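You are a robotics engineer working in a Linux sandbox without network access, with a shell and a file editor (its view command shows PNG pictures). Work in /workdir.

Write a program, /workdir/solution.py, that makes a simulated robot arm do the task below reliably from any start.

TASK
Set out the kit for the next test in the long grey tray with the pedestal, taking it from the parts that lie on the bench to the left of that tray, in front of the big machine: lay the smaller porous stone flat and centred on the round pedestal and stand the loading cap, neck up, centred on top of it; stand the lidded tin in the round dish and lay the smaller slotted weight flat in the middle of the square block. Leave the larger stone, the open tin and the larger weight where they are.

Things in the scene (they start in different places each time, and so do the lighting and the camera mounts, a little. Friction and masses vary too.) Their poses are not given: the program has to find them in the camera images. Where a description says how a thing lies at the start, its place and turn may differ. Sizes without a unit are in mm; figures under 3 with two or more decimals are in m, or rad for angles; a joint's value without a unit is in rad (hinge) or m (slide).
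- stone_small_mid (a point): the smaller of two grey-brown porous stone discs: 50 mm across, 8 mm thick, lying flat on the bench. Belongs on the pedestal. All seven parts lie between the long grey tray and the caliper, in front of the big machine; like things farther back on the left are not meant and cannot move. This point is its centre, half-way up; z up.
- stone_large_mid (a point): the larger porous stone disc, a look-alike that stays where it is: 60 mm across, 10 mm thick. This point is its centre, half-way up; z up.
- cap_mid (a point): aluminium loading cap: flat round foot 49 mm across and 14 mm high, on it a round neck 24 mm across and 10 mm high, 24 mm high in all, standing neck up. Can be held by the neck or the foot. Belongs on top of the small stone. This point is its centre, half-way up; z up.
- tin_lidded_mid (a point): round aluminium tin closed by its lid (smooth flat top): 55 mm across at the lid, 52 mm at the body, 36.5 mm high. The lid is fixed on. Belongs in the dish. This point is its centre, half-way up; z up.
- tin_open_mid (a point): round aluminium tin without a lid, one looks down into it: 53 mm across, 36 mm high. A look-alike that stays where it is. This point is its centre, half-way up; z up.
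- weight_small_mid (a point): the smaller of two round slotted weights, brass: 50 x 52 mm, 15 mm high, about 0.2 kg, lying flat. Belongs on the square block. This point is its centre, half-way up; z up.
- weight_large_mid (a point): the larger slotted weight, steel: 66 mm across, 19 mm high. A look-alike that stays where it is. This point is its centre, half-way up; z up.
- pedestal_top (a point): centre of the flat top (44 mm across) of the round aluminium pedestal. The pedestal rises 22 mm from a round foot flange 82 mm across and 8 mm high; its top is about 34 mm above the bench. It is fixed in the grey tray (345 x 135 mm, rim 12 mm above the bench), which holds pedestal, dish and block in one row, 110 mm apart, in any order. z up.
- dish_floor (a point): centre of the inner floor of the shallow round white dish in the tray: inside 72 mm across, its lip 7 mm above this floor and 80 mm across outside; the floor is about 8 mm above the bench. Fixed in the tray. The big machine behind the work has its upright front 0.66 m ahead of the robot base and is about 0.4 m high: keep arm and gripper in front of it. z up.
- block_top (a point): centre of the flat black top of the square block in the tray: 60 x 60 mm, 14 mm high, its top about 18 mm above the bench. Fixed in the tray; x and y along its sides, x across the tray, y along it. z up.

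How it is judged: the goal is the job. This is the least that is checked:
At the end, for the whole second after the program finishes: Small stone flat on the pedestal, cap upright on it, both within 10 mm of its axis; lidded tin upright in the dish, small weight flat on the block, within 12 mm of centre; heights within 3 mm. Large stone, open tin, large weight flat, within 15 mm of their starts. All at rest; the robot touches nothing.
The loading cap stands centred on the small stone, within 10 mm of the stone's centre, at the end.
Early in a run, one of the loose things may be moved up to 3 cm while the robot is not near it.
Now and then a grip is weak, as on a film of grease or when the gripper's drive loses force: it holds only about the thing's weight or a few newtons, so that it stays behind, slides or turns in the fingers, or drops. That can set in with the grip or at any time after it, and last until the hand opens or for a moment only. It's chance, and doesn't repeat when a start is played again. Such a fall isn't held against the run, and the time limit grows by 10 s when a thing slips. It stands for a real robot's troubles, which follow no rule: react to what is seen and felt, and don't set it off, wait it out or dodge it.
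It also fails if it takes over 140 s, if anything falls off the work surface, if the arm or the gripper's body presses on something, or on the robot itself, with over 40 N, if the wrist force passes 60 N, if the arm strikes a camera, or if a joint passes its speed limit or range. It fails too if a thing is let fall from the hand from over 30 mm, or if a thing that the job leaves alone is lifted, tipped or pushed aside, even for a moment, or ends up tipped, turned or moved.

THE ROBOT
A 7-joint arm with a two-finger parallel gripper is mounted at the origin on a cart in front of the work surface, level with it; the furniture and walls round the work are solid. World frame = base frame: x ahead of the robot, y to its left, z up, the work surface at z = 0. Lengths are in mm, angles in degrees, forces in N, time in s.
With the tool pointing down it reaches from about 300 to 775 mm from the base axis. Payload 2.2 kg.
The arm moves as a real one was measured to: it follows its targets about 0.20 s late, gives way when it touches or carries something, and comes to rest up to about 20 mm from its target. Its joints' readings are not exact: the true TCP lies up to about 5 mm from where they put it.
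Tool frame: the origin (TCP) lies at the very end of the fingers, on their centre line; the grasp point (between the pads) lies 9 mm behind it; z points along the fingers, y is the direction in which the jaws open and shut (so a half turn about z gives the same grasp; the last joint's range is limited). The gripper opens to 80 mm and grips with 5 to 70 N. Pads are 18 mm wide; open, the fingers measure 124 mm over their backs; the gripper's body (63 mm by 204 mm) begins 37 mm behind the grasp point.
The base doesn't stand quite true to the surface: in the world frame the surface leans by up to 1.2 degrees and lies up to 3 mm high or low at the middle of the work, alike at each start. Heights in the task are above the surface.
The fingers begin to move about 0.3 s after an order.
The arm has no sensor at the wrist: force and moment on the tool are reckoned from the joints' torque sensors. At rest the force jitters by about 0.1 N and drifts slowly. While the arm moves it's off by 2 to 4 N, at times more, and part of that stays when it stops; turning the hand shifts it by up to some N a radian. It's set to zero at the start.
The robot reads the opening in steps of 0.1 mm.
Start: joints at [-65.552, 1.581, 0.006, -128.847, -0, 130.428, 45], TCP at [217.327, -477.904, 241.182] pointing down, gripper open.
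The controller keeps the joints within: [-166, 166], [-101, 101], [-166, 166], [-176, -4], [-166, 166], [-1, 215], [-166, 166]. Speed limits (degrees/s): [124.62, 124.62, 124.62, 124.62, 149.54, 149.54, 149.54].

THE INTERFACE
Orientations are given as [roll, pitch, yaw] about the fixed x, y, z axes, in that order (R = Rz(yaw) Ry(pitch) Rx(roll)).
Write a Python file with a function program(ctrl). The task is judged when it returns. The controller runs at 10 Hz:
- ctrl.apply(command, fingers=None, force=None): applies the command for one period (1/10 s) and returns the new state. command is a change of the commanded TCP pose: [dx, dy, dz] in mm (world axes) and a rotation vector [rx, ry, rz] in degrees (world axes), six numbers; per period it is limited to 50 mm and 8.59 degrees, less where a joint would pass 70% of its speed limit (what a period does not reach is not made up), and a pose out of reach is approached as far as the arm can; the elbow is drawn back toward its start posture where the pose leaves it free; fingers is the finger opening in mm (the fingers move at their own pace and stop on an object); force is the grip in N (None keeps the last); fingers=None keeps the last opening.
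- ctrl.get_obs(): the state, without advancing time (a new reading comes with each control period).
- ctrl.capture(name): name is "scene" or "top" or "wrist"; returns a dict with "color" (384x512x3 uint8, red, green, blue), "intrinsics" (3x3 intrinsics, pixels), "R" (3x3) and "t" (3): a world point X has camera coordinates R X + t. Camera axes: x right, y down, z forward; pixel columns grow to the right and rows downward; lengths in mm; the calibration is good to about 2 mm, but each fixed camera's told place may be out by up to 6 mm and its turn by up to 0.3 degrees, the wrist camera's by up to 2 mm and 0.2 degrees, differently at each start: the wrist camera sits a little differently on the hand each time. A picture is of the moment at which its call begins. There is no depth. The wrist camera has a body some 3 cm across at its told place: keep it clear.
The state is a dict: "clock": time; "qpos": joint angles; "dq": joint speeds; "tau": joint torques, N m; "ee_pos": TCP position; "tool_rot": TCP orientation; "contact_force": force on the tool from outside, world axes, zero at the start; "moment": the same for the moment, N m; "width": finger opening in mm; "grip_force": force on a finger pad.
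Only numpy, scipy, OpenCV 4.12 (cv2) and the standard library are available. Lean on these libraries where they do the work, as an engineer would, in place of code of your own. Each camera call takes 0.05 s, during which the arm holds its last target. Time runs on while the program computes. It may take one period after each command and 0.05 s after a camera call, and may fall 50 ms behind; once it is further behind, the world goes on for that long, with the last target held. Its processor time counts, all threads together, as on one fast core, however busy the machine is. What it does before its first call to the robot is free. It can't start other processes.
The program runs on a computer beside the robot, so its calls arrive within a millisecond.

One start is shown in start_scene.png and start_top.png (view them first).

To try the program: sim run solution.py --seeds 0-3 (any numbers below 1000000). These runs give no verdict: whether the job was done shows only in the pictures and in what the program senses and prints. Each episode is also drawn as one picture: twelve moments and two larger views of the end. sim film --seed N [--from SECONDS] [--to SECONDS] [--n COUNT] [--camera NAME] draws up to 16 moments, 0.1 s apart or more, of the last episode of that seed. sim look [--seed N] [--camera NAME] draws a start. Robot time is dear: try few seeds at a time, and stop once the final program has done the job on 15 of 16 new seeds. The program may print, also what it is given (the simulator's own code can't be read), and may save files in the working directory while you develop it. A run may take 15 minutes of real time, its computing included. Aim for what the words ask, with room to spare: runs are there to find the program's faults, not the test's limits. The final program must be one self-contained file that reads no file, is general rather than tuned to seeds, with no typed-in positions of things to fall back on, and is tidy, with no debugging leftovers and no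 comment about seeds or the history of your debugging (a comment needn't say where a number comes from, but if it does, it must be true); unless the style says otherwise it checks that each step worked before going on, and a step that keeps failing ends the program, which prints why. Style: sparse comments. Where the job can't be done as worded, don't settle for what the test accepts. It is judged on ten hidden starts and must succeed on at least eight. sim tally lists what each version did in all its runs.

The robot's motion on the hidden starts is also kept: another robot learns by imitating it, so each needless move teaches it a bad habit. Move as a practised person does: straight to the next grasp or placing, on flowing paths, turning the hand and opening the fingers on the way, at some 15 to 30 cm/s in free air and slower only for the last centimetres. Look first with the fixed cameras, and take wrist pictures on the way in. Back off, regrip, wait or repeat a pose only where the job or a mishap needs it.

View /workdir/start_scene.png

View /workdir/start_top.png

```bash
cd /workdir; ls -la; sim --help; sim run --help; sim look --help; sim film --help; nproc; python3 -V; python3 -c "import matplotlib"
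```

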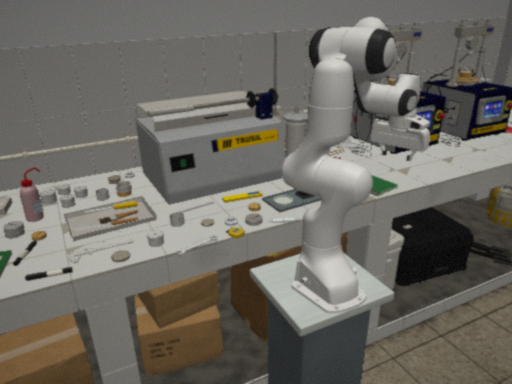

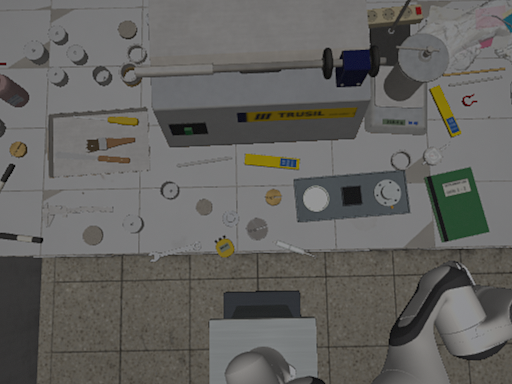

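```text
total 560
drwxr-xr-x  3 agent agent   4096 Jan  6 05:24 .
drwxr-xr-x 23 root  root    4096 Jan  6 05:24 ..
drwxr-xr-x  2 agent agent   4096 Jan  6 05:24 pics
-rw-r--r--  1 agent agent 307857 Jan  1  1970 start_scene.png
-rw-r--r--  1 agent agent 247785 Jan  1  1970 start_top.png
usage: sim [-h] {run,look,film,tally} ...

positional arguments:
  {run,look,film,tally}

options:
  -h, --help            show this help message and exit
usage: sim run [-h] [--seeds SEEDS] [--film] program

positional arguments:
  program

options:
  -h, --help     show this help message and exit
  --seeds SEEDS
  --film
usage: sim look [-h] [--seed SEED] [--camera CAMERA]

options:
  -h, --help       show this help message and exit
  --seed SEED
  --camera CAMERA
usage: sim film [-h] [--seed SEED] [--from START] [--to STOP] [--n N]
                [--camera CAMERA]

options:
  -h, --help       show this help message and exit
  --seed SEED
  --from START
  --to STOP
  --n N
  --camera CAMERA
4
Python 3.13.15
Traceback (most recent call last):
  File "<string>", line 1, in <module>
    import matplotlib
ModuleNotFoundError: No module named 'matplotlib'
```

```bash
cd /workdir; mkdir -p dev data; cat > dev/p0.py <<'E'
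import numpy as np, cv2, pickle, time, os, glob
def program(ctrl):
    n=len(glob.glob('/workdir/data/s0_*.pkl'))
    d={c:ctrl.capture(c) for c in ('top','scene','wrist')}
    d['obs']=ctrl.get_obs()
    pickle.dump(d,open('/workdir/data/s0_%d.pkl'%n,'wb'))
    if n==0:
        print(d['obs'])
        for c in ('top','scene','wrist'):
            print(c,d[c]['intrinsics'],d[c]['R'],d[c]['t'],-np.array(d[c]['R']).T@d[c]['t'])
E
time sim run dev/p0.py --seeds 0-7; ls data pics
```

```text
seed 0: ran (1.45 s)
  peaks (forces smoothed over 0.04 s; joint_speed as a share of its limit): {'wrist_N': 0.08, 'joint_speed': 0.0}
  printed:
    {'clock': 0.15, 'qpos': array([-6.55549129e+01,  1.83990368e+00,  5.14246840e-03, -1.29020010e+02,
           -3.40485474e-04,  1.30406040e+02,  4.50011421e+01]), 'dq': array([-0.04165492, -0.07791597,  0.00960393, -0.07821456, -0.00138722,
            0.01746447,  0.04336541]), 'tau': array([ -0.38421459, -29.92280375,  -0.26862666,  21.80660885,
             0.50902879,   2.68213999,   0.11239085]), 'ee_pos': array([ 216.57838138, -476.33492638,  237.47640236]), 'tool_rot': array([179.99989802,   0.45387271, -65.55075949]), 'contact_force': array([ 0.00269604, -0.00148105, -0.0088871 ]), 'moment': array([-0.0138097 , -0.02608031,  0.00748495]), 'grip_force': 0.0, 'width': 80.53500000000001}
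    top [[444.27470585   0.         257.95117362]
     [  0.         444.27470585 196.00946217]
     [  0.           0.           1.        ]] [[ 2.69355247e-03 -9.99883779e-01 -1.50057784e-02]
     [-9.93503689e-01 -9.68572507e-04 -1.13795788e-01]
     [ 1.13768028e-01  1.52148111e-02 -9.93390832e-01]] [  24.55290831  504.41804987 1310.34482261] [ 351.99971181    5.10197124 1359.45361865]
    scene [[421.90936295   0.         249.26157964]
     [  0.         421.90936295 198.58406824]
     [  0.           0.           1.        ]] [[-0.45693982 -0.88842455 -0.04367865]
     [-0.37794718  0.23837102 -0.89461454]
     [ 0.80520925 -0.39227679 -0.44469877]] [ 208.06497114  219.76258971 1252.66298848] [-830.52399755  623.85560668  762.74849214]
    wrist [[279.08016223   0.         255.87769975]
     [  0.         279.08016223 189.68009851]
     [  0.           0.           1.        ]] [[-9.10745167e-01 -4.12968572e-01  4.46627219e-04]
     [-3.84280674e-01  8.47873035e-01  3.65293965e-01]
     [-1.51233610e-01  3.32518083e-01 -9.30892110e-01]] [-2.80636803e-01  4.39852787e+02  5.25537179e+02] [ 248.25022145 -547.80582626  328.54296987]
seed 1: ran (1.45 s)
  peaks (forces smoothed over 0.04 s; joint_speed as a share of its limit): {'wrist_N': 0.08, 'joint_speed': 0.0}
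  printed:
    {'clock': 0.15, 'qpos': array([-6.55538191e+01,  1.83780779e+00,  4.89213276e-03, -1.29020717e+02,
           -5.39312751e-04,  1.30404442e+02,  4.50023077e+01]), 'dq': array([-0.02502915, -0.06101384,  0.01921848, -0.02228681, -0.03492896,
            0.07947622,  0.02680456]), 'tau': array([ -0.29163847, -29.85265027,  -0.26405203,  21.96854527,
             0.48034761,   2.58493369,   0.04242595]), 'ee_pos': array([ 216.58185333, -476.32490308,  237.48781837]), 'tool_rot': array([179.99973017,   0.45408269, -65.55095268]), 'contact_force': array([ 0.00664521, -0.0437449 ,  0.00160574]), 'moment': array([-0.01008995,  0.00695024, -0.01296234]), 'grip_force': 0.0, 'width': 80.53500000000001}
    top [[444.27470585   0.         257.95117362]
     [  0.         444.27470585 196.00946217]
     [  0.           0.           1.        ]] [[-0.01923631 -0.99974315 -0.01198362]
     [-0.99582138  0.02022831 -0.08905385]
     [ 0.08927339  0.01022048 -0.99595472]] [  17.49245591  471.08965032 1317.95885013] [ 351.79898906   -5.51155024 1354.78930812]
    scene [[421.90936295   0.         249.26157964]
     [  0.         421.90936295 198.58406824]
     [  0.           0.           1.        ]] [[-0.4318034  -0.90168    -0.02278179]
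     [-0.39020659  0.20951784 -0.89657186]
     [ 0.8131941  -0.37825317 -0.44231199]] [ 244.85174785  234.28009645 1243.87619651] [-814.36732802  642.19217615  765.80846052]
    wrist [[279.08016223   0.         255.87769975]
     [  0.         279.08016223 189.68009851]
     [  0.           0.           1.        ]] [[-9.10745167e-01 -4.12968572e-01  4.46627219e-04]
     [-3.84280674e-01  8.47873035e-01  3.65293965e-01]
     [-1.51233610e-01  3.32518083e-01 -9.30892110e-01]] [-2.79471193e-01  4.39852730e+02  5.25537874e+02] [ 248.25136662 -547.80552855  328.54363724]
seed 2: ran (1.45 s)
  peaks (forces smoothed over 0.04 s; joint_speed as a share of its limit): {'wrist_N': 0.08, 'joint_speed': 0.0}
  printed:
    {'clock': 0.15, 'qpos': array([-6.55530418e+01,  1.83794610e+00,  4.19512601e-03, -1.29021590e+02,
            3.10417069e-04,  1.30405768e+02,  4.49986752e+01]), 'dq': array([-0.01094796, -0.04933746,  0.02316433, -0.05035975, -0.01227767,
            0.02422559,  0.0311515 ]), 'tau': array([ -0.27011256, -29.96768145,  -0.28045257,  21.90185401,
             0.50260918,   2.58938539,   0.14772552]), 'ee_pos': array([ 216.58340699, -476.32269382,  237.48199048]), 'tool_rot': array([-179.9996207 ,    0.45376783,  -65.5477904 ]), 'contact_force': array([-0.09622398, -0.12518027, -0.05660647]), 'moment': array([ 0.01444054, -0.00019469,  0.01502859]), 'grip_force': 0.0, 'width': 80.53500000000001}
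    top [[444.27470585   0.         257.95117362]
     [  0.         444.27470585 196.00946217]
     [  0.           0.           1.        ]] [[-0.02923857 -0.99930905 -0.02294609]
     [-0.99344887  0.0315889  -0.1098248 ]
     [ 0.11047376  0.01958465 -0.99368606]] [  28.11388463  488.07725773 1337.65565133] [ 337.92595557  -13.52087354 1383.45786929]
    scene [[421.90936295   0.         249.26157964]
     [  0.         421.90936295 198.58406824]
     [  0.           0.           1.        ]] [[-0.43681559 -0.89939867 -0.01655809]
     [-0.39521784  0.2084178  -0.89463114]
     [ 0.80808106 -0.38424478 -0.44649854]] [ 208.62412493  230.01000823 1258.86689837] [-835.23217159  623.41110959  771.31077081]
    wrist [[279.08016223   0.         255.87769975]
     [  0.         279.08016223 189.68009851]
     [  0.           0.           1.        ]] [[-9.10745167e-01 -4.12968572e-01  4.46627219e-04]
     [-3.84280674e-01  8.47873035e-01  3.65293965e-01]
     [-1.51233610e-01  3.32518083e-01 -9.30892110e-01]] [-2.79319409e-01  4.39850942e+02  5.25538817e+02] [ 248.25096037 -547.80426342  328.54516859]
seed 3: ran (1.45 s)
  peaks (forces smoothed over 0.04 s; joint_speed as a share of its limit): {'wrist_N': 0.08, 'joint_speed': 0.0}
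  printed:
    {'clock': 0.15, 'qpos': array([-6.55504612e+01,  1.83839178e+00,  6.28090211e-03, -1.29020858e+02,
           -8.47543002e-04,  1.30404482e+02,  4.49995335e+01]), 'dq': array([-0.00785608, -0.06531406,  0.04585951, -0.03505186, -0.0226618 ,
            0.02180913,  0.02363446]), 'tau': array([ -0.2603186 , -30.00633662,  -0.28491636,  21.86032586,
             0.56269872,   2.66365929,   0.11739445]), 'ee_pos': array([ 216.62008231, -476.30551573,  237.4814886 ]), 'tool_rot': array([179.99956364,   0.45476742, -65.54323238]), 'contact_force': array([-0.12222186, -0.0550686 , -0.04035745]), 'moment': array([-0.01682936,  0.01534462, -0.00397822]), 'grip_force': 0.0, 'width': 80.53500000000001}
    top [[444.27470585   0.         257.95117362]
     [  0.         444.27470585 196.00946217]
     [  0.           0.           1.        ]] [[-0.01241155 -0.99970945 -0.02066334]
     [-0.99522264  0.0143519  -0.09657079]
     [ 0.09683929  0.01936603 -0.99511161]] [  19.00915526  484.83081886 1337.77148151] [ 353.20170043  -13.86193759 1378.44521586]
    scene [[421.90936295   0.         249.26157964]
     [  0.         421.90936295 198.58406824]
     [  0.           0.           1.        ]] [[-0.42031487 -0.90736414  0.00507169]
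     [-0.40185762  0.18113383 -0.89760848]
     [ 0.8135391  -0.37931629 -0.44076444]] [ 225.19909056  249.5449421  1254.56459872] [-825.70129023  635.01333575  775.81897606]
    wrist [[279.08016223   0.         255.87769975]
     [  0.         279.08016223 189.68009851]
     [  0.           0.           1.        ]] [[-9.10745167e-01 -4.12968572e-01  4.46627219e-04]
     [-3.84280674e-01  8.47873035e-01  3.65293965e-01]
     [-1.51233610e-01  3.32518083e-01 -9.30892110e-01]] [-2.80338708e-01  4.39852531e+02  5.25537471e+02] [ 248.25043911 -547.80558407  328.54333516]
seed 4: ran (1.45 s)
  peaks (forces smoothed over 0.04 s; joint_speed as a share of its limit): {'wrist_N': 0.08, 'joint_speed': 0.0}
seed 5: ran (1.45 s)
  peaks (forces smoothed over 0.04 s; joint_speed as a share of its limit): {'wrist_N': 0.08, 'joint_speed': 0.0}
seed 6: ran (1.45 s)
  peaks (forces smoothed over 0.04 s; joint_speed as a share of its limit): {'wrist_N': 0.08, 'joint_speed': 0.0}
seed 7: ran (1.45 s)
  peaks (forces smoothed over 0.04 s; joint_speed as a share of its limit): {'wrist_N': 0.08, 'joint_speed': 0.0}
8 run
data:
s0_0.pkl
s0_1.pkl

pics:

real	0m8.622s
user	0m0.015s
sys	0m0.011s
```

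```bash
cd /workdir; rm data/*; cat > dev/p0.py <<'E'
import numpy as np, pickle
def program(ctrl):
    d={c:ctrl.capture(c) for c in ('top','scene','wrist')}
    d['obs']=ctrl.get_obs()
    k='%d'%(abs(d['top']['t'][1])*1000)
    pickle.dump(d,open('/workdir/data/s0_%s.pkl'%k,'wb'))
    print(k)
E
sim run dev/p0.py --seeds 0-15 | grep -v peaks | tr '\n' ' '; ls . pics; sim look --seed 1 --camera top; sim tally
```

```text
seed 0: ran (1.45 s)   printed:     504418 seed 1: ran (1.45 s)   printed:     471089 seed 2: ran (1.45 s)   printed:     488077 seed 3: ran (1.45 s)   printed:     484830 seed 4: ran (1.45 s)   printed:     508827 seed 5: ran (1.45 s)   printed:     494352 seed 6: ran (1.45 s)   printed:     481198 seed 7: ran (1.45 s)   printed:     478584 seed 8: ran (1.45 s)   printed:     496939 seed 9: ran (1.45 s)   printed:     494459 seed 10: ran (1.45 s)   printed:     487104 seed 11: ran (1.45 s)   printed:     504397 seed 12: ran (1.45 s)   printed:     492549 seed 13: ran (1.45 s)   printed:     484049 seed 14: ran (1.45 s)   printed:     504320 seed 15: ran (1.45 s)   printed:     491290 16 run .:
data
dev
pics
start_scene.png
start_top.png

pics:
picture: /workdir/pics/look_1.png
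version 1, dev/p0.py: 8 runs, on seeds 0-7; peak wrist force 0 N, highest fall 0 mm, largest shift of a thing to be left alone 0 mm
version 2, dev/p0.py: 16 runs, on seeds 0-15; peak wrist force 0 N, highest fall 0 mm, largest shift of a thing to be left alone 0 mm
The program as it stands hasn't run.
```

```bash
cd /workdir; cat > dev/common.py <<'E'
import pickle, numpy as np, cv2
K0="504418 471089 488077 484830 508827 494352 481198 478584 496939 494459 487104 504397 492549 484049 504320 491290".split()
def load(s): return pickle.load(open('/workdir/data/s0_%s.pkl'%K0[s],'rb'))
def ortho(c,z,x0,x1,y0,y1,res):
    xs=np.arange(x1,x0,-res); ys=np.arange(y1,y0,-res)
    X,Y=np.meshgrid(xs,ys,indexing='ij')
    P=np.stack([X,Y,X*0+z],-1)@np.array(c['R']).T+c['t']
    u=P@np.array(c['intrinsics']).T
    return cv2.remap(c['color'],(u[...,0]/u[...,2]).astype('f4'),(u[...,1]/u[...,2]).astype('f4'),cv2.INTER_CUBIC)
E
cat > dev/v0.py <<'E'
from common import *
for a in range(2):
    ims=[ortho(load(s)['top'],0,300,700,-500,600,1.2) for s in range(a*8,a*8+8)]
    im=np.vstack([np.hstack(ims[i:i+2]) for i in range(0,8,2)])
    cv2.imwrite('/workdir/pics/o%d.png'%a,cv2.convertScaleAbs(im[...,::-1],alpha=1.3))
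E
cd dev; python3 v0.py
```

View /workdir/pics/o0.png

View /workdir/pics/o1.png

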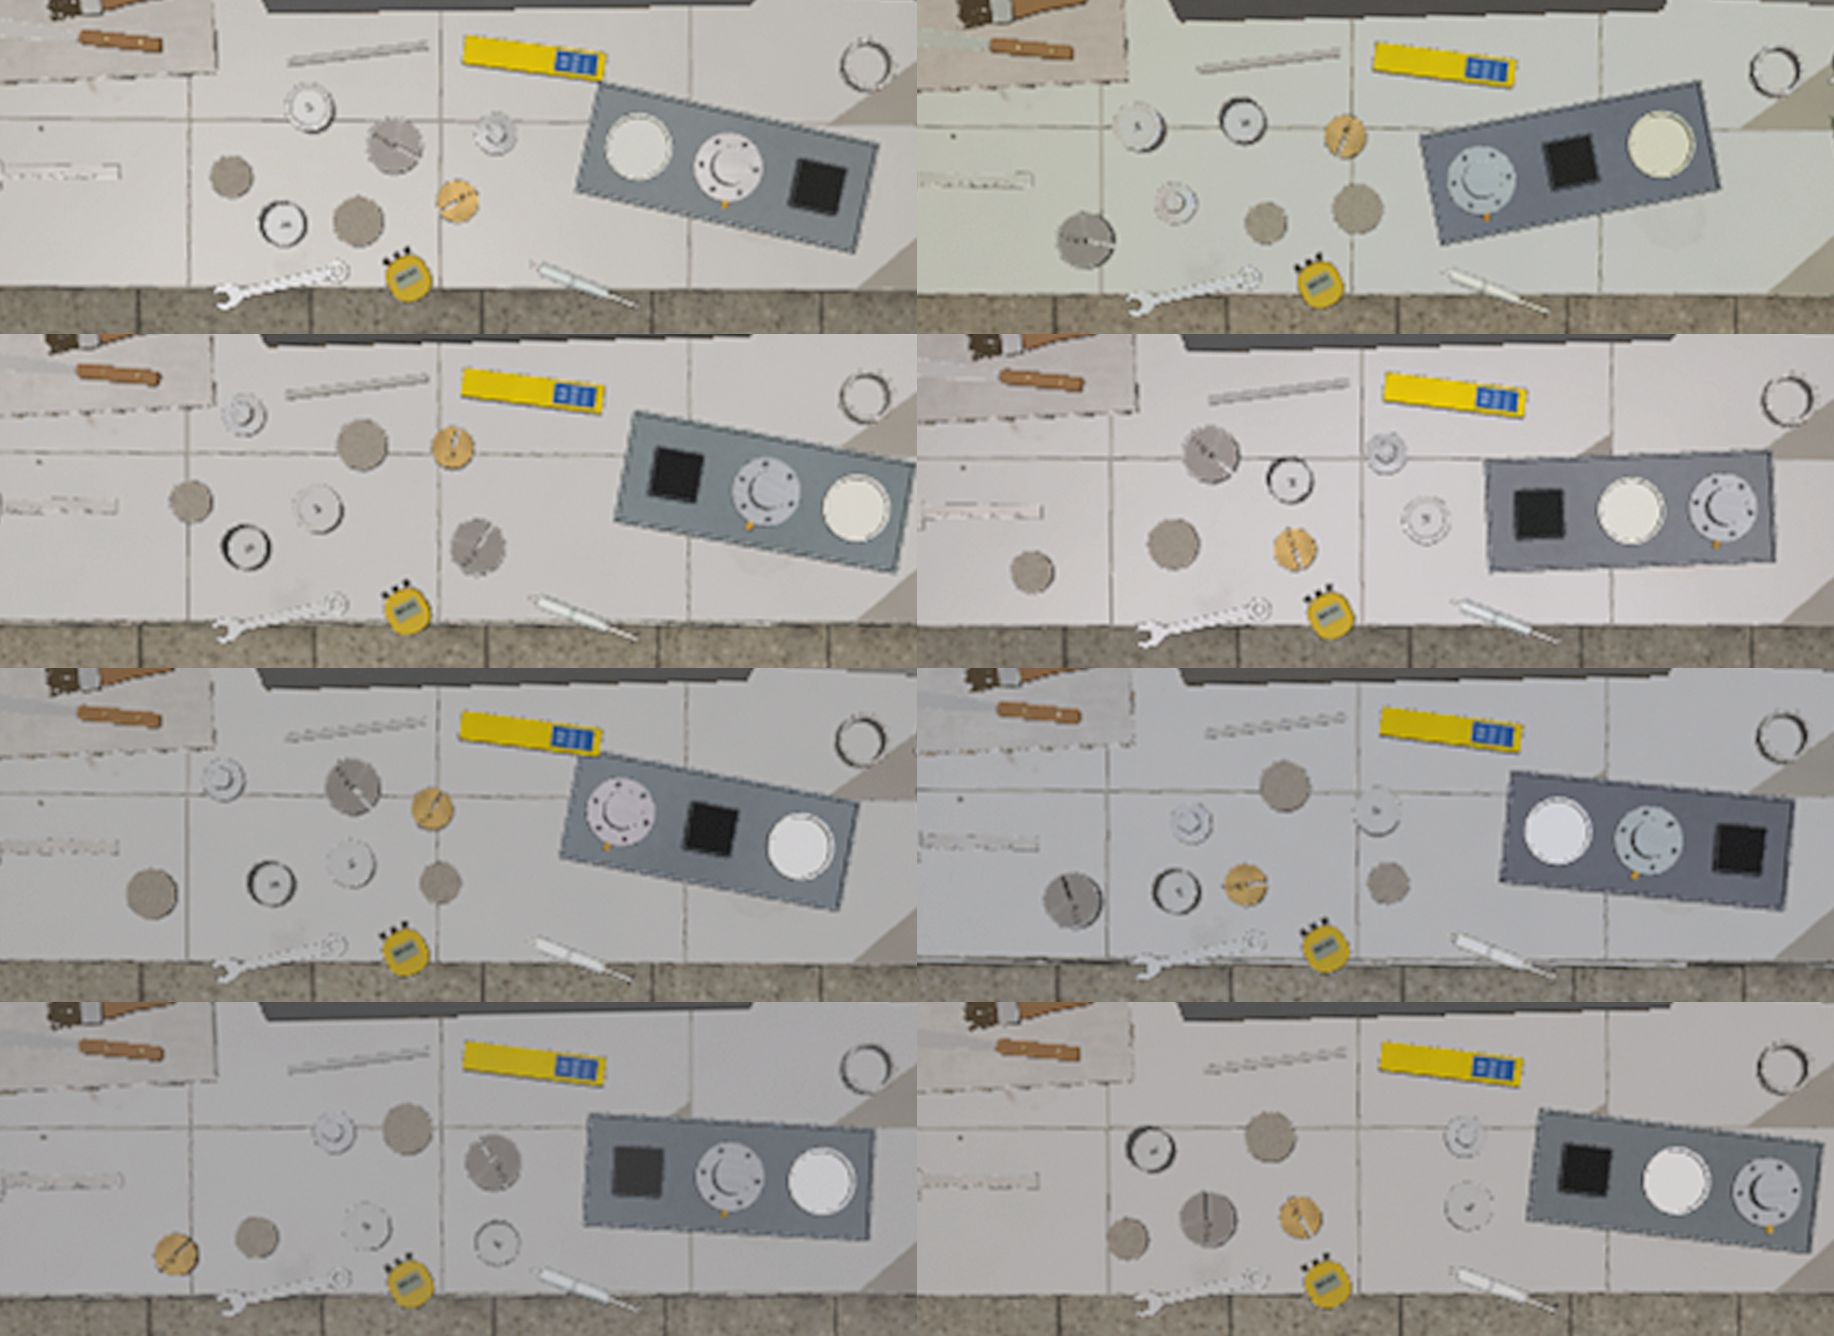

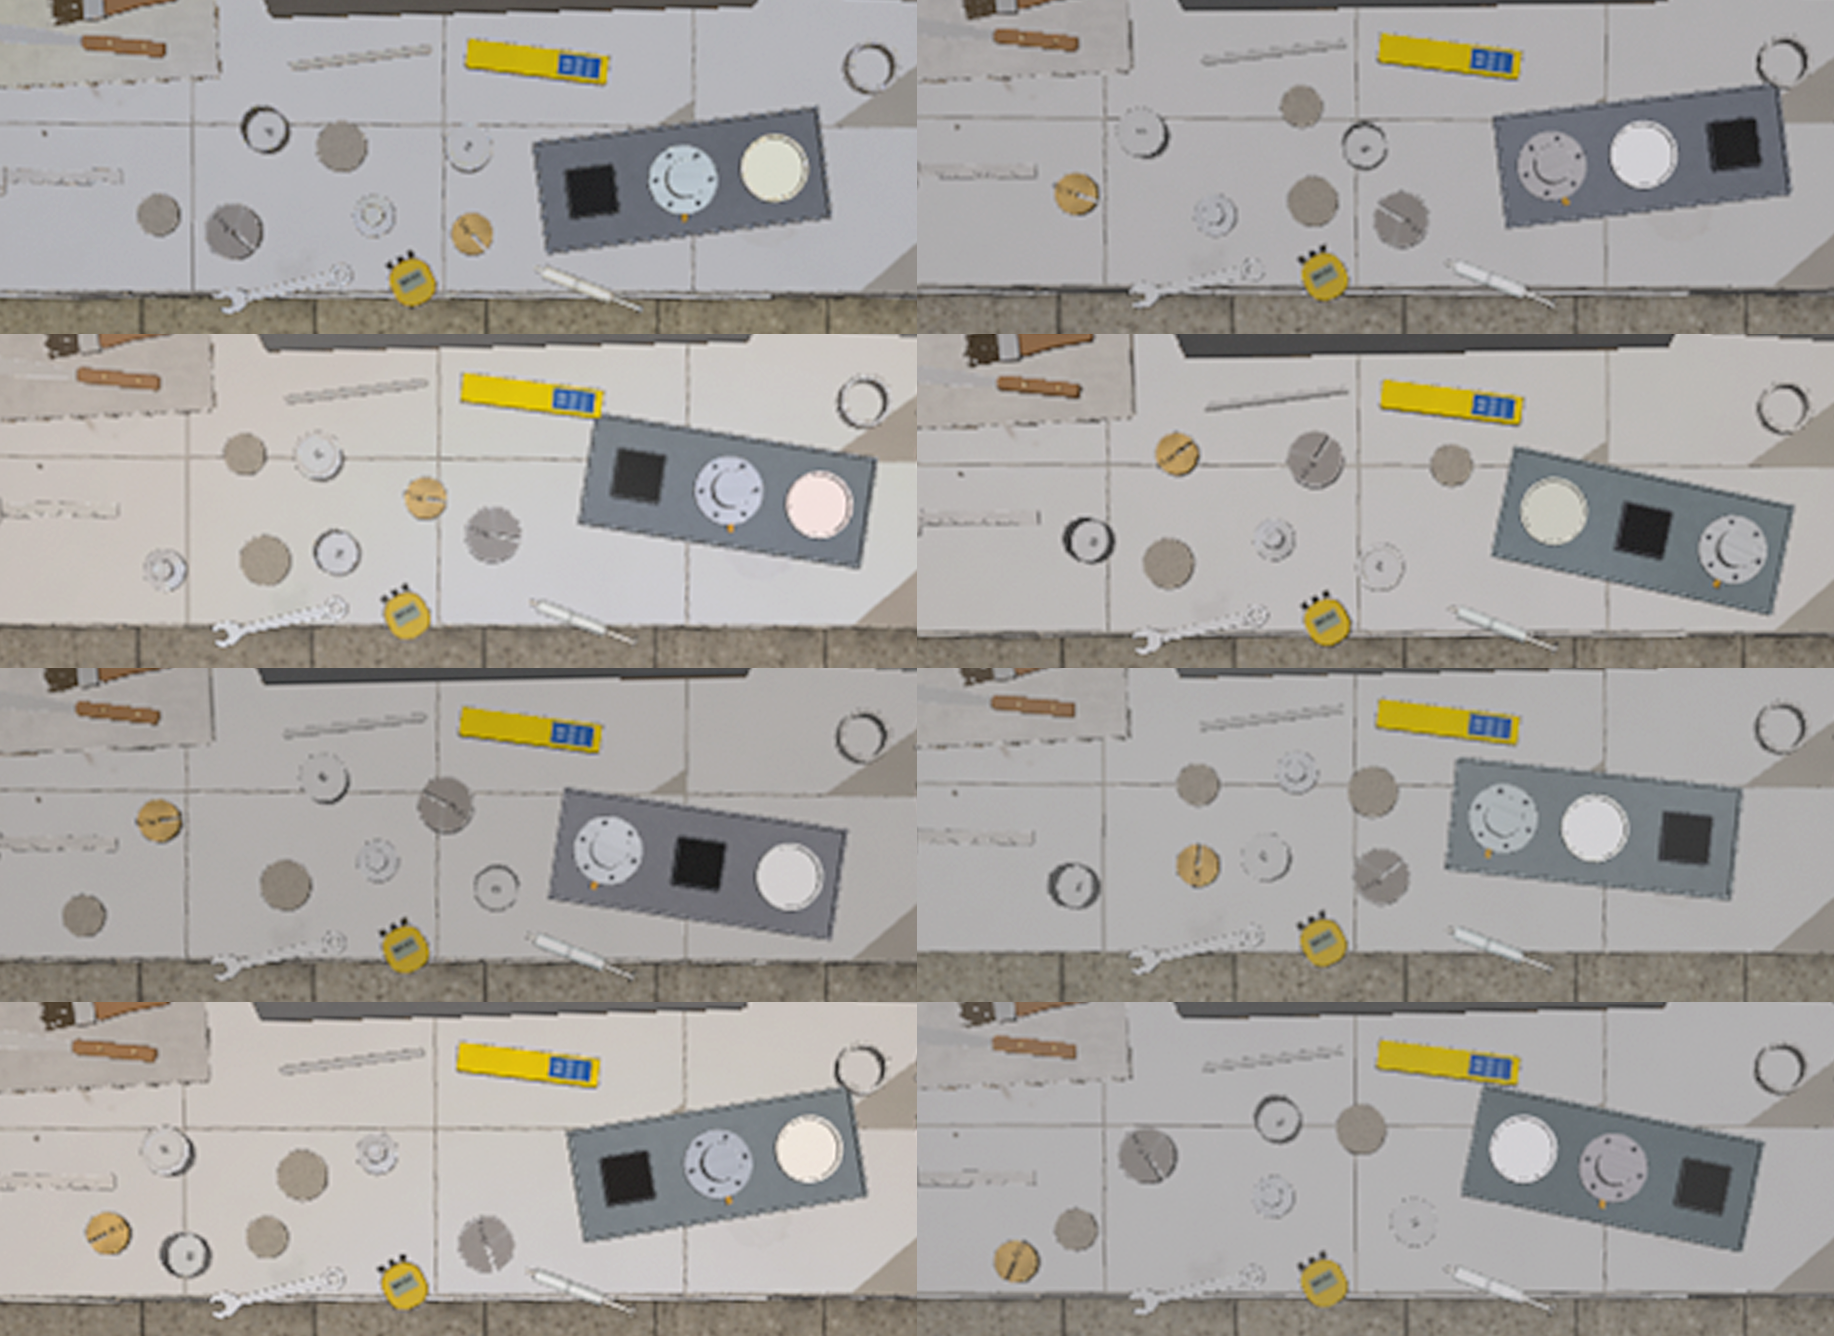

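```bash
cd /workdir/dev; cat > v1.py <<'E'
from common import *
ims=[cv2.resize(load(s)['scene']['color'][170:290,70:400],None,fx=2.8,fy=2.8,interpolation=cv2.INTER_CUBIC) for s in (0,2,5,7,11,15)]
im=np.vstack([np.hstack(ims[i:i+2]) for i in range(0,6,2)])
cv2.imwrite('/workdir/pics/a.png',im[...,::-1])
ims=[cv2.resize(load(s)['top']['color'][150:260,70:310],None,fx=4,fy=4,interpolation=cv2.INTER_NEAREST) for s in (0,2,5,7,11,15)]
im=np.vstack([np.hstack(ims[i:i+2]) for i in range(0,6,2)])
cv2.imwrite('/workdir/pics/b.png',im[...,::-1])
cv2.imwrite('/workdir/pics/c.png',cv2.resize(load(0)['wrist']['color'][...,::-1],None,fx=2,fy=2))
E
python3 v1.py
```

View /workdir/pics/a.png

View /workdir/pics/b.png

View /workdir/pics/c.png

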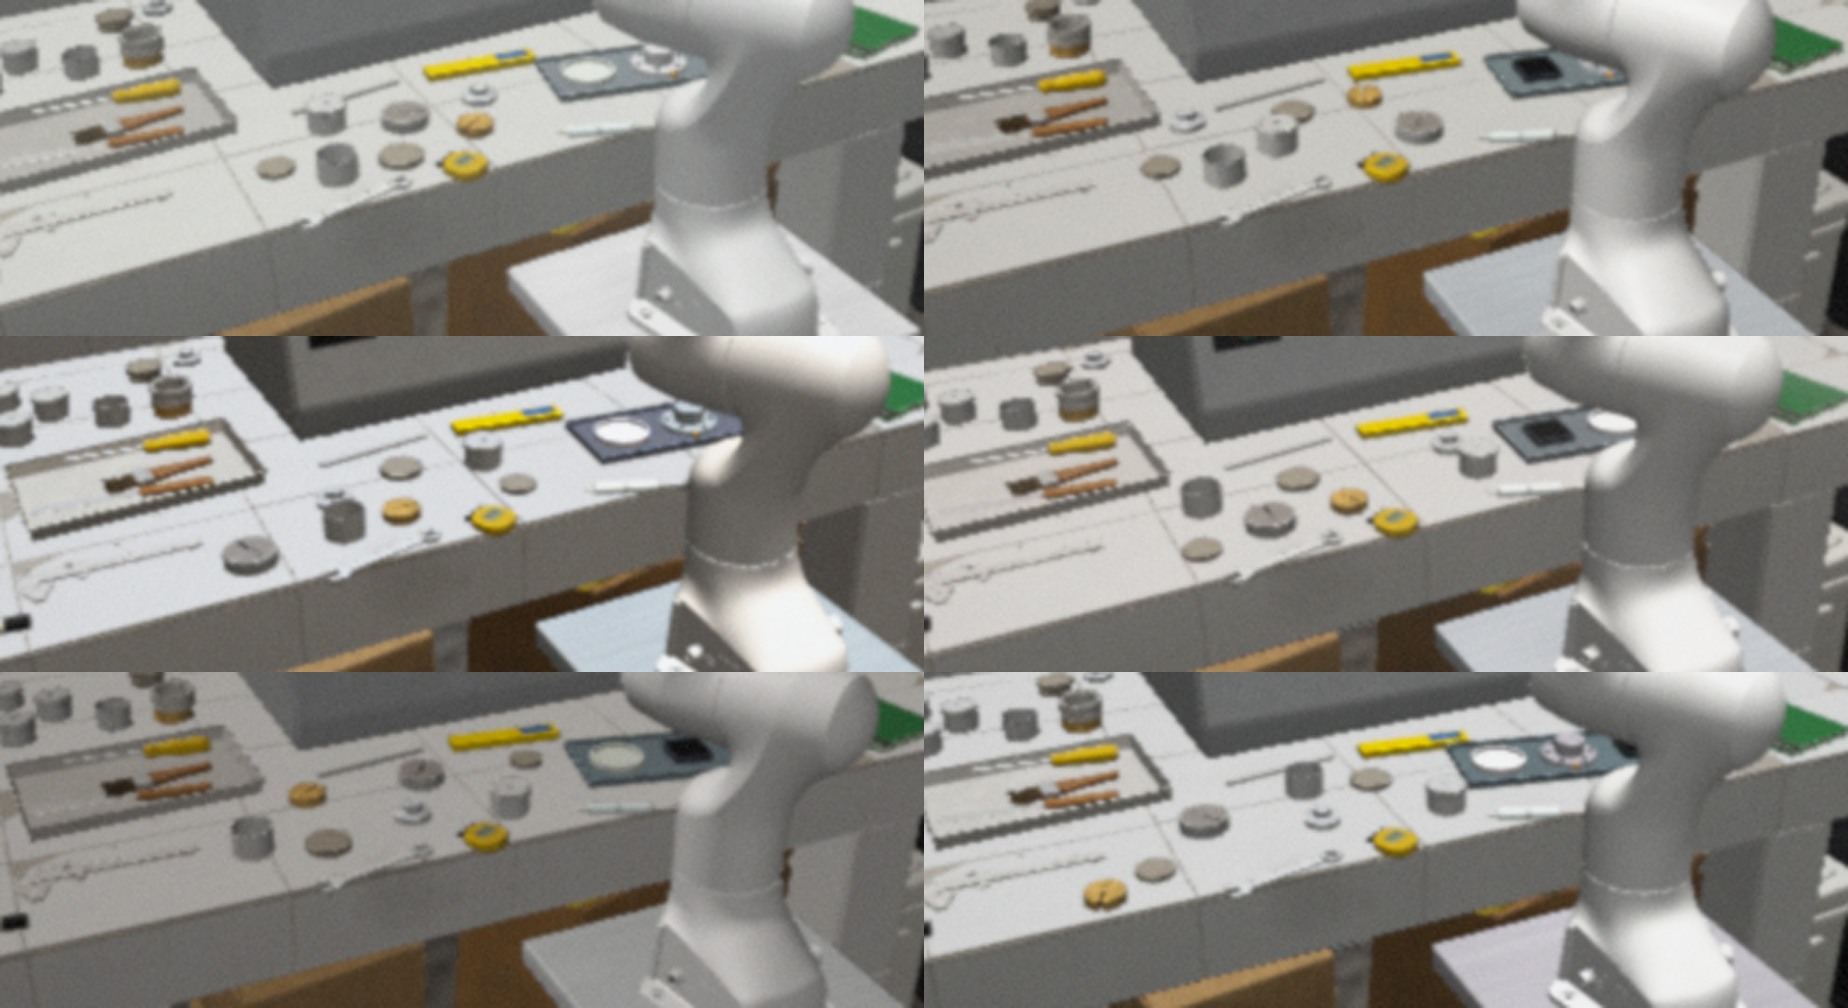

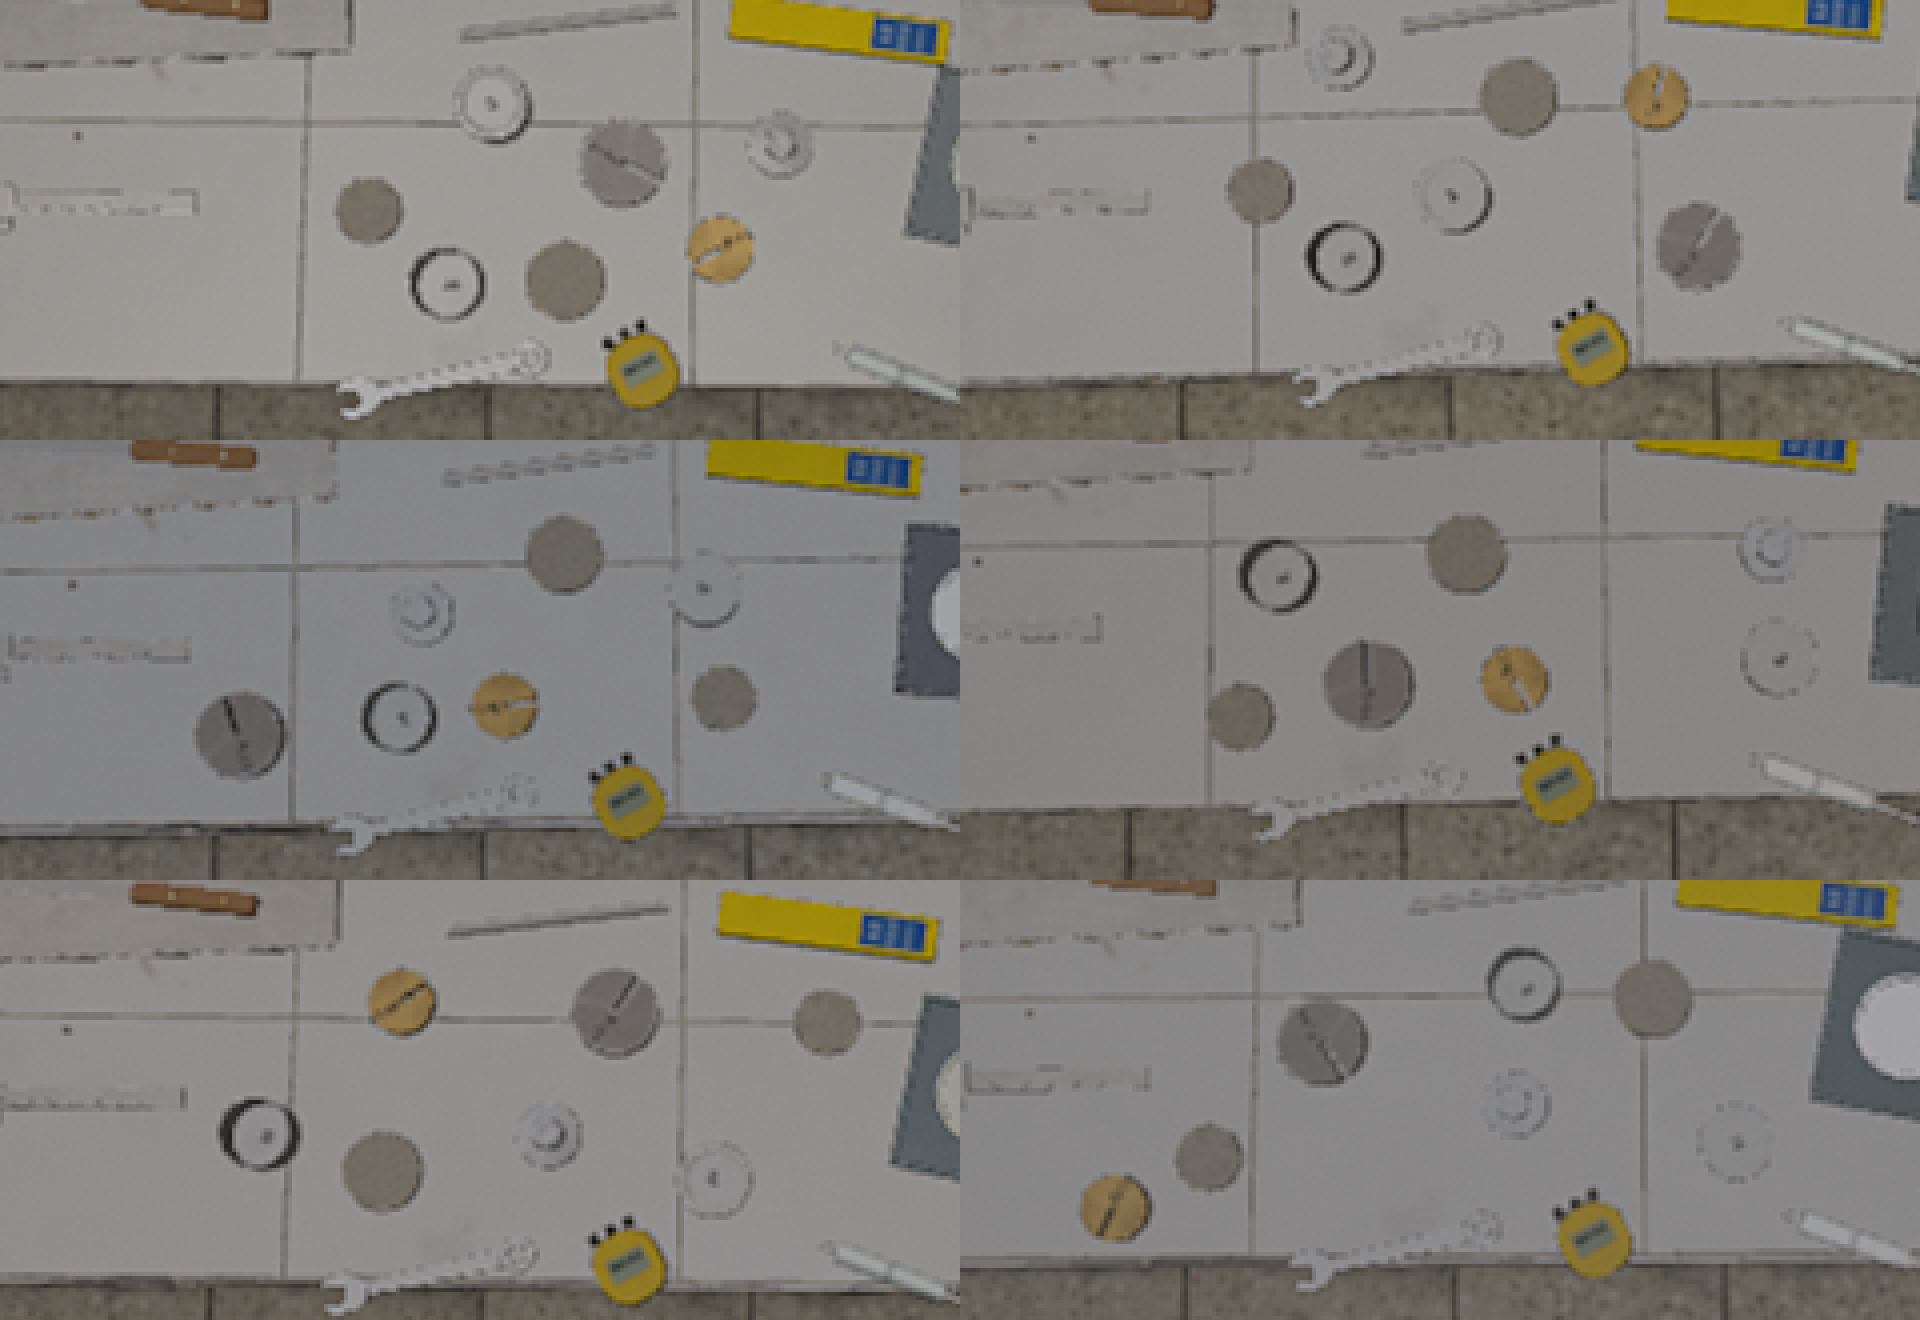

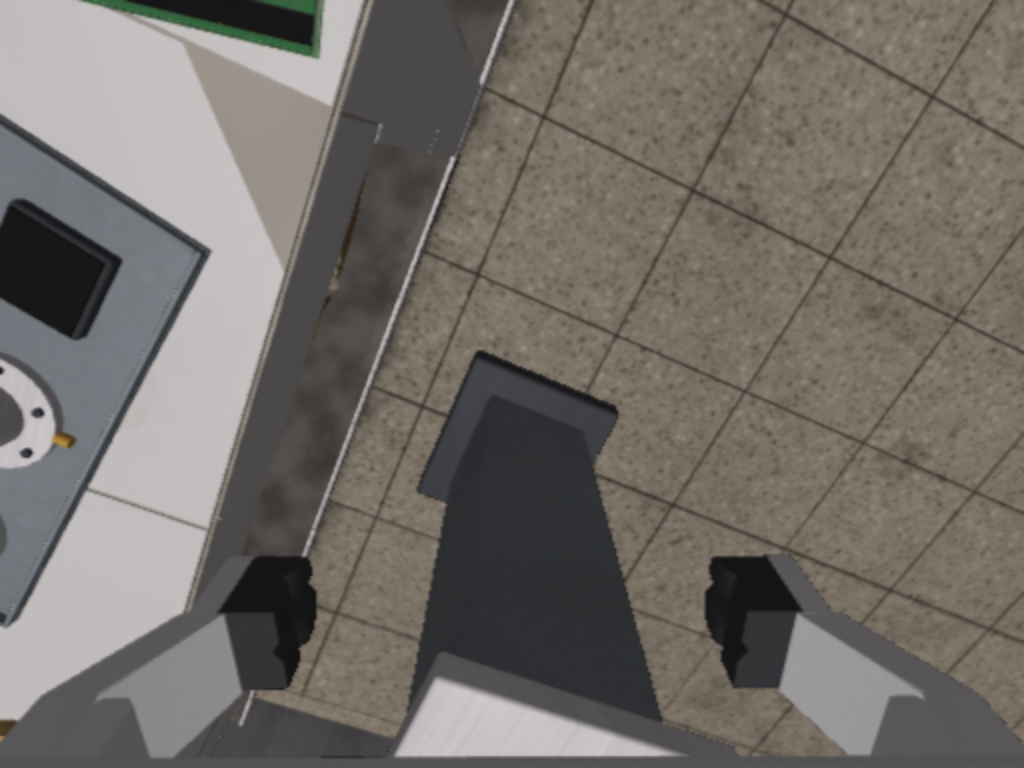

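```bash
cd /workdir; cat > dev/p1.py <<'E'
import numpy as np, pickle
from scipy.spatial.transform import Rotation as Ro
def program(ctrl):
    log=[];pics=[]
    cmd=np.array([217.327,-477.904,241.182,-65.55])
    def step(new,f=None,force=None,pic=False):
        nonlocal cmd
        d=new-cmd; cmd=new.copy()
        o=ctrl.apply([d[0],d[1],d[2],0,0,d[3]],f,force); o=dict(o); o['cmd']=cmd.copy(); o['f']=f; log.append(o)
        if pic:
            c=ctrl.capture('wrist'); c['obs']=o; pics.append(c)
        return o
    def go(p,T,rest=8,f=None):
        a=cmd.copy(); p=np.array(p,float); n=int(T*10)
        for i in range(1,n+1):
            s=i/n; s=s**3*(10-15*s+6*s*s)
            step(a+(p-a)*s,f,pic=i%3==0)
        for i in range(rest): o=step(p,f,pic=i==rest-1)
        o=log[-1]
        print(np.round(p),np.round(o['ee_pos']-p[:3],1),np.round(o['tool_rot'],1),np.round(o['contact_force'],1),np.round(o['qpos']),round(o['clock'],2))
    def touch():
        f0=log[-1]['contact_force'][2]
        for i in range(60):
            o=step(cmd+[0,0,-1.5,0])
            if o['contact_force'][2]-f0>9: break
        for i in range(4): o=step(cmd,pic=i==3)
        print('touch',cmd,o['ee_pos'],o['contact_force'])
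    go([480,-270,160,0],2.2)
    go([480,200,160,0],2.5)
    go([489,323,90,0],1.2)
    go([450,420,90,0],1.2)
    go([450,420,25,0],1.)
    touch()
    go([450,420,110,0],1.)
    go([540,220,120,150],2.5)
    go([540,6,90,150],1.5)
    go([497,-268,110,150],2.)
    go([420,-100,110,150],1.5)
    go([420,-100,25,150],1.,f=30)
    touch()
    go([420,-100,110,150],1.,f=80)
    pickle.dump((log,pics),open('/workdir/data/p1.pkl','wb'))
E
sim run dev/p1.py --seeds 0
```

```text
seed 0: ran (38.25 s)
  peaks (forces smoothed over 0.04 s; joint_speed as a share of its limit): {'wrist_N': 12.1, 'joint_speed': 0.64}
  printed:
    [ 480. -270.  160.    0.] [-7.5  4.1 -3.6] [-179.7    1.1   -0.8] [-5.3 -2.  -0.4] [ -40.   13.   11. -128.   -4.  140.   19.] 3.35
    [480. 200. 160.   0.] [-4.5 -3.9 -5. ] [-1.799e+02 -1.000e-01  4.000e-01] [-7.2 -0.9 -0.6] [   7.    9.   15. -134.   -4.  143.   70.] 7.1
    [489. 323.  90.   0.] [-5.5 -6.6 -3.4] [179.3   0.8   0.5] [-6.8 -2.2  0.2] [  25.   26.    8. -120.   -6.  145.   82.] 9.35
    [450. 420.  90.   0.] [-2.5 -6.1 -4.1] [179.9  -0.4   0.4] [-7.3 -2.1 -1.2] [  38.   30.    5. -114.   -5.  144.   91.] 11.6
    [450. 420.  25.   0.] [-4.7 -7.2 -2.5] [179.    0.6  -0.3] [-6.4 -2.7  0.2] [  40.   38.    2. -112.   -3.  148.   91.] 13.6
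    touch [450.  420.   -6.5   0. ] [444.78173949 412.36828381   7.71860103] [-9.84809552 -6.40484026 10.17961554]
    [450. 420. 110.   0.] [ 3.8  0.3 -9.1] [179.7  -0.3  -0.4] [-7.  -1.7 -1.6] [  42.   29.    1. -112.   -2.  141.   90.] 18.15
    [540. 220. 120. 150.] [ 2.1 -0.8 -9.4] [-1.787e+02 -1.000e-01  1.339e+02] [-0.5 -9.2 -1. ] [  12.   24.   11. -119.   -8.  141.  -62.] 21.9
    [540.   6.  90. 150.] [ 0.8 -0.1 -7.8] [-178.6   -0.4  134.1] [ -0.9 -11.5  -1. ] [  -1.   22.    1. -128.   -2.  149.  -87.] 24.5
    [ 497. -268.  110.  150.] [-4.9  2.4 -3.8] [-179.4    0.5  133.9] [ -0.4 -10.3  -1. ] [ -24.   21.   -4. -126.    1.  147. -118.] 27.65
    [ 420. -100.  110.  150.] [ 0.2 -2.  -7.5] [-179.7   -1.5  134.7] [ -0.4 -10.6  -1.6] [ -16.    6.    2. -149.    1.  154. -104.] 30.25
    [ 420. -100.   25.  150.] [-6.3  1.  -1.1] [-179.9   -1.1  134.7] [ -0.9 -10.7   0.2] [ -15.   19.    1. -149.    0.  167. -104.] 32.25
    touch [ 420. -100.   -8.  150.] [413.42420825 -98.84890985  -3.03409965] [ -5.00330553 -10.57918671   8.87575179]
    [ 420. -100.  110.  150.] [ 2.2 -2.  -7.4] [179.9  -0.2 134.9] [ -0.4 -10.2  -0.9] [ -15.    6.    1. -150.    0.  156. -104.] 36.9
seed 0 drawn, picture: /workdir/pics/film_25_0.png
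1 run
```

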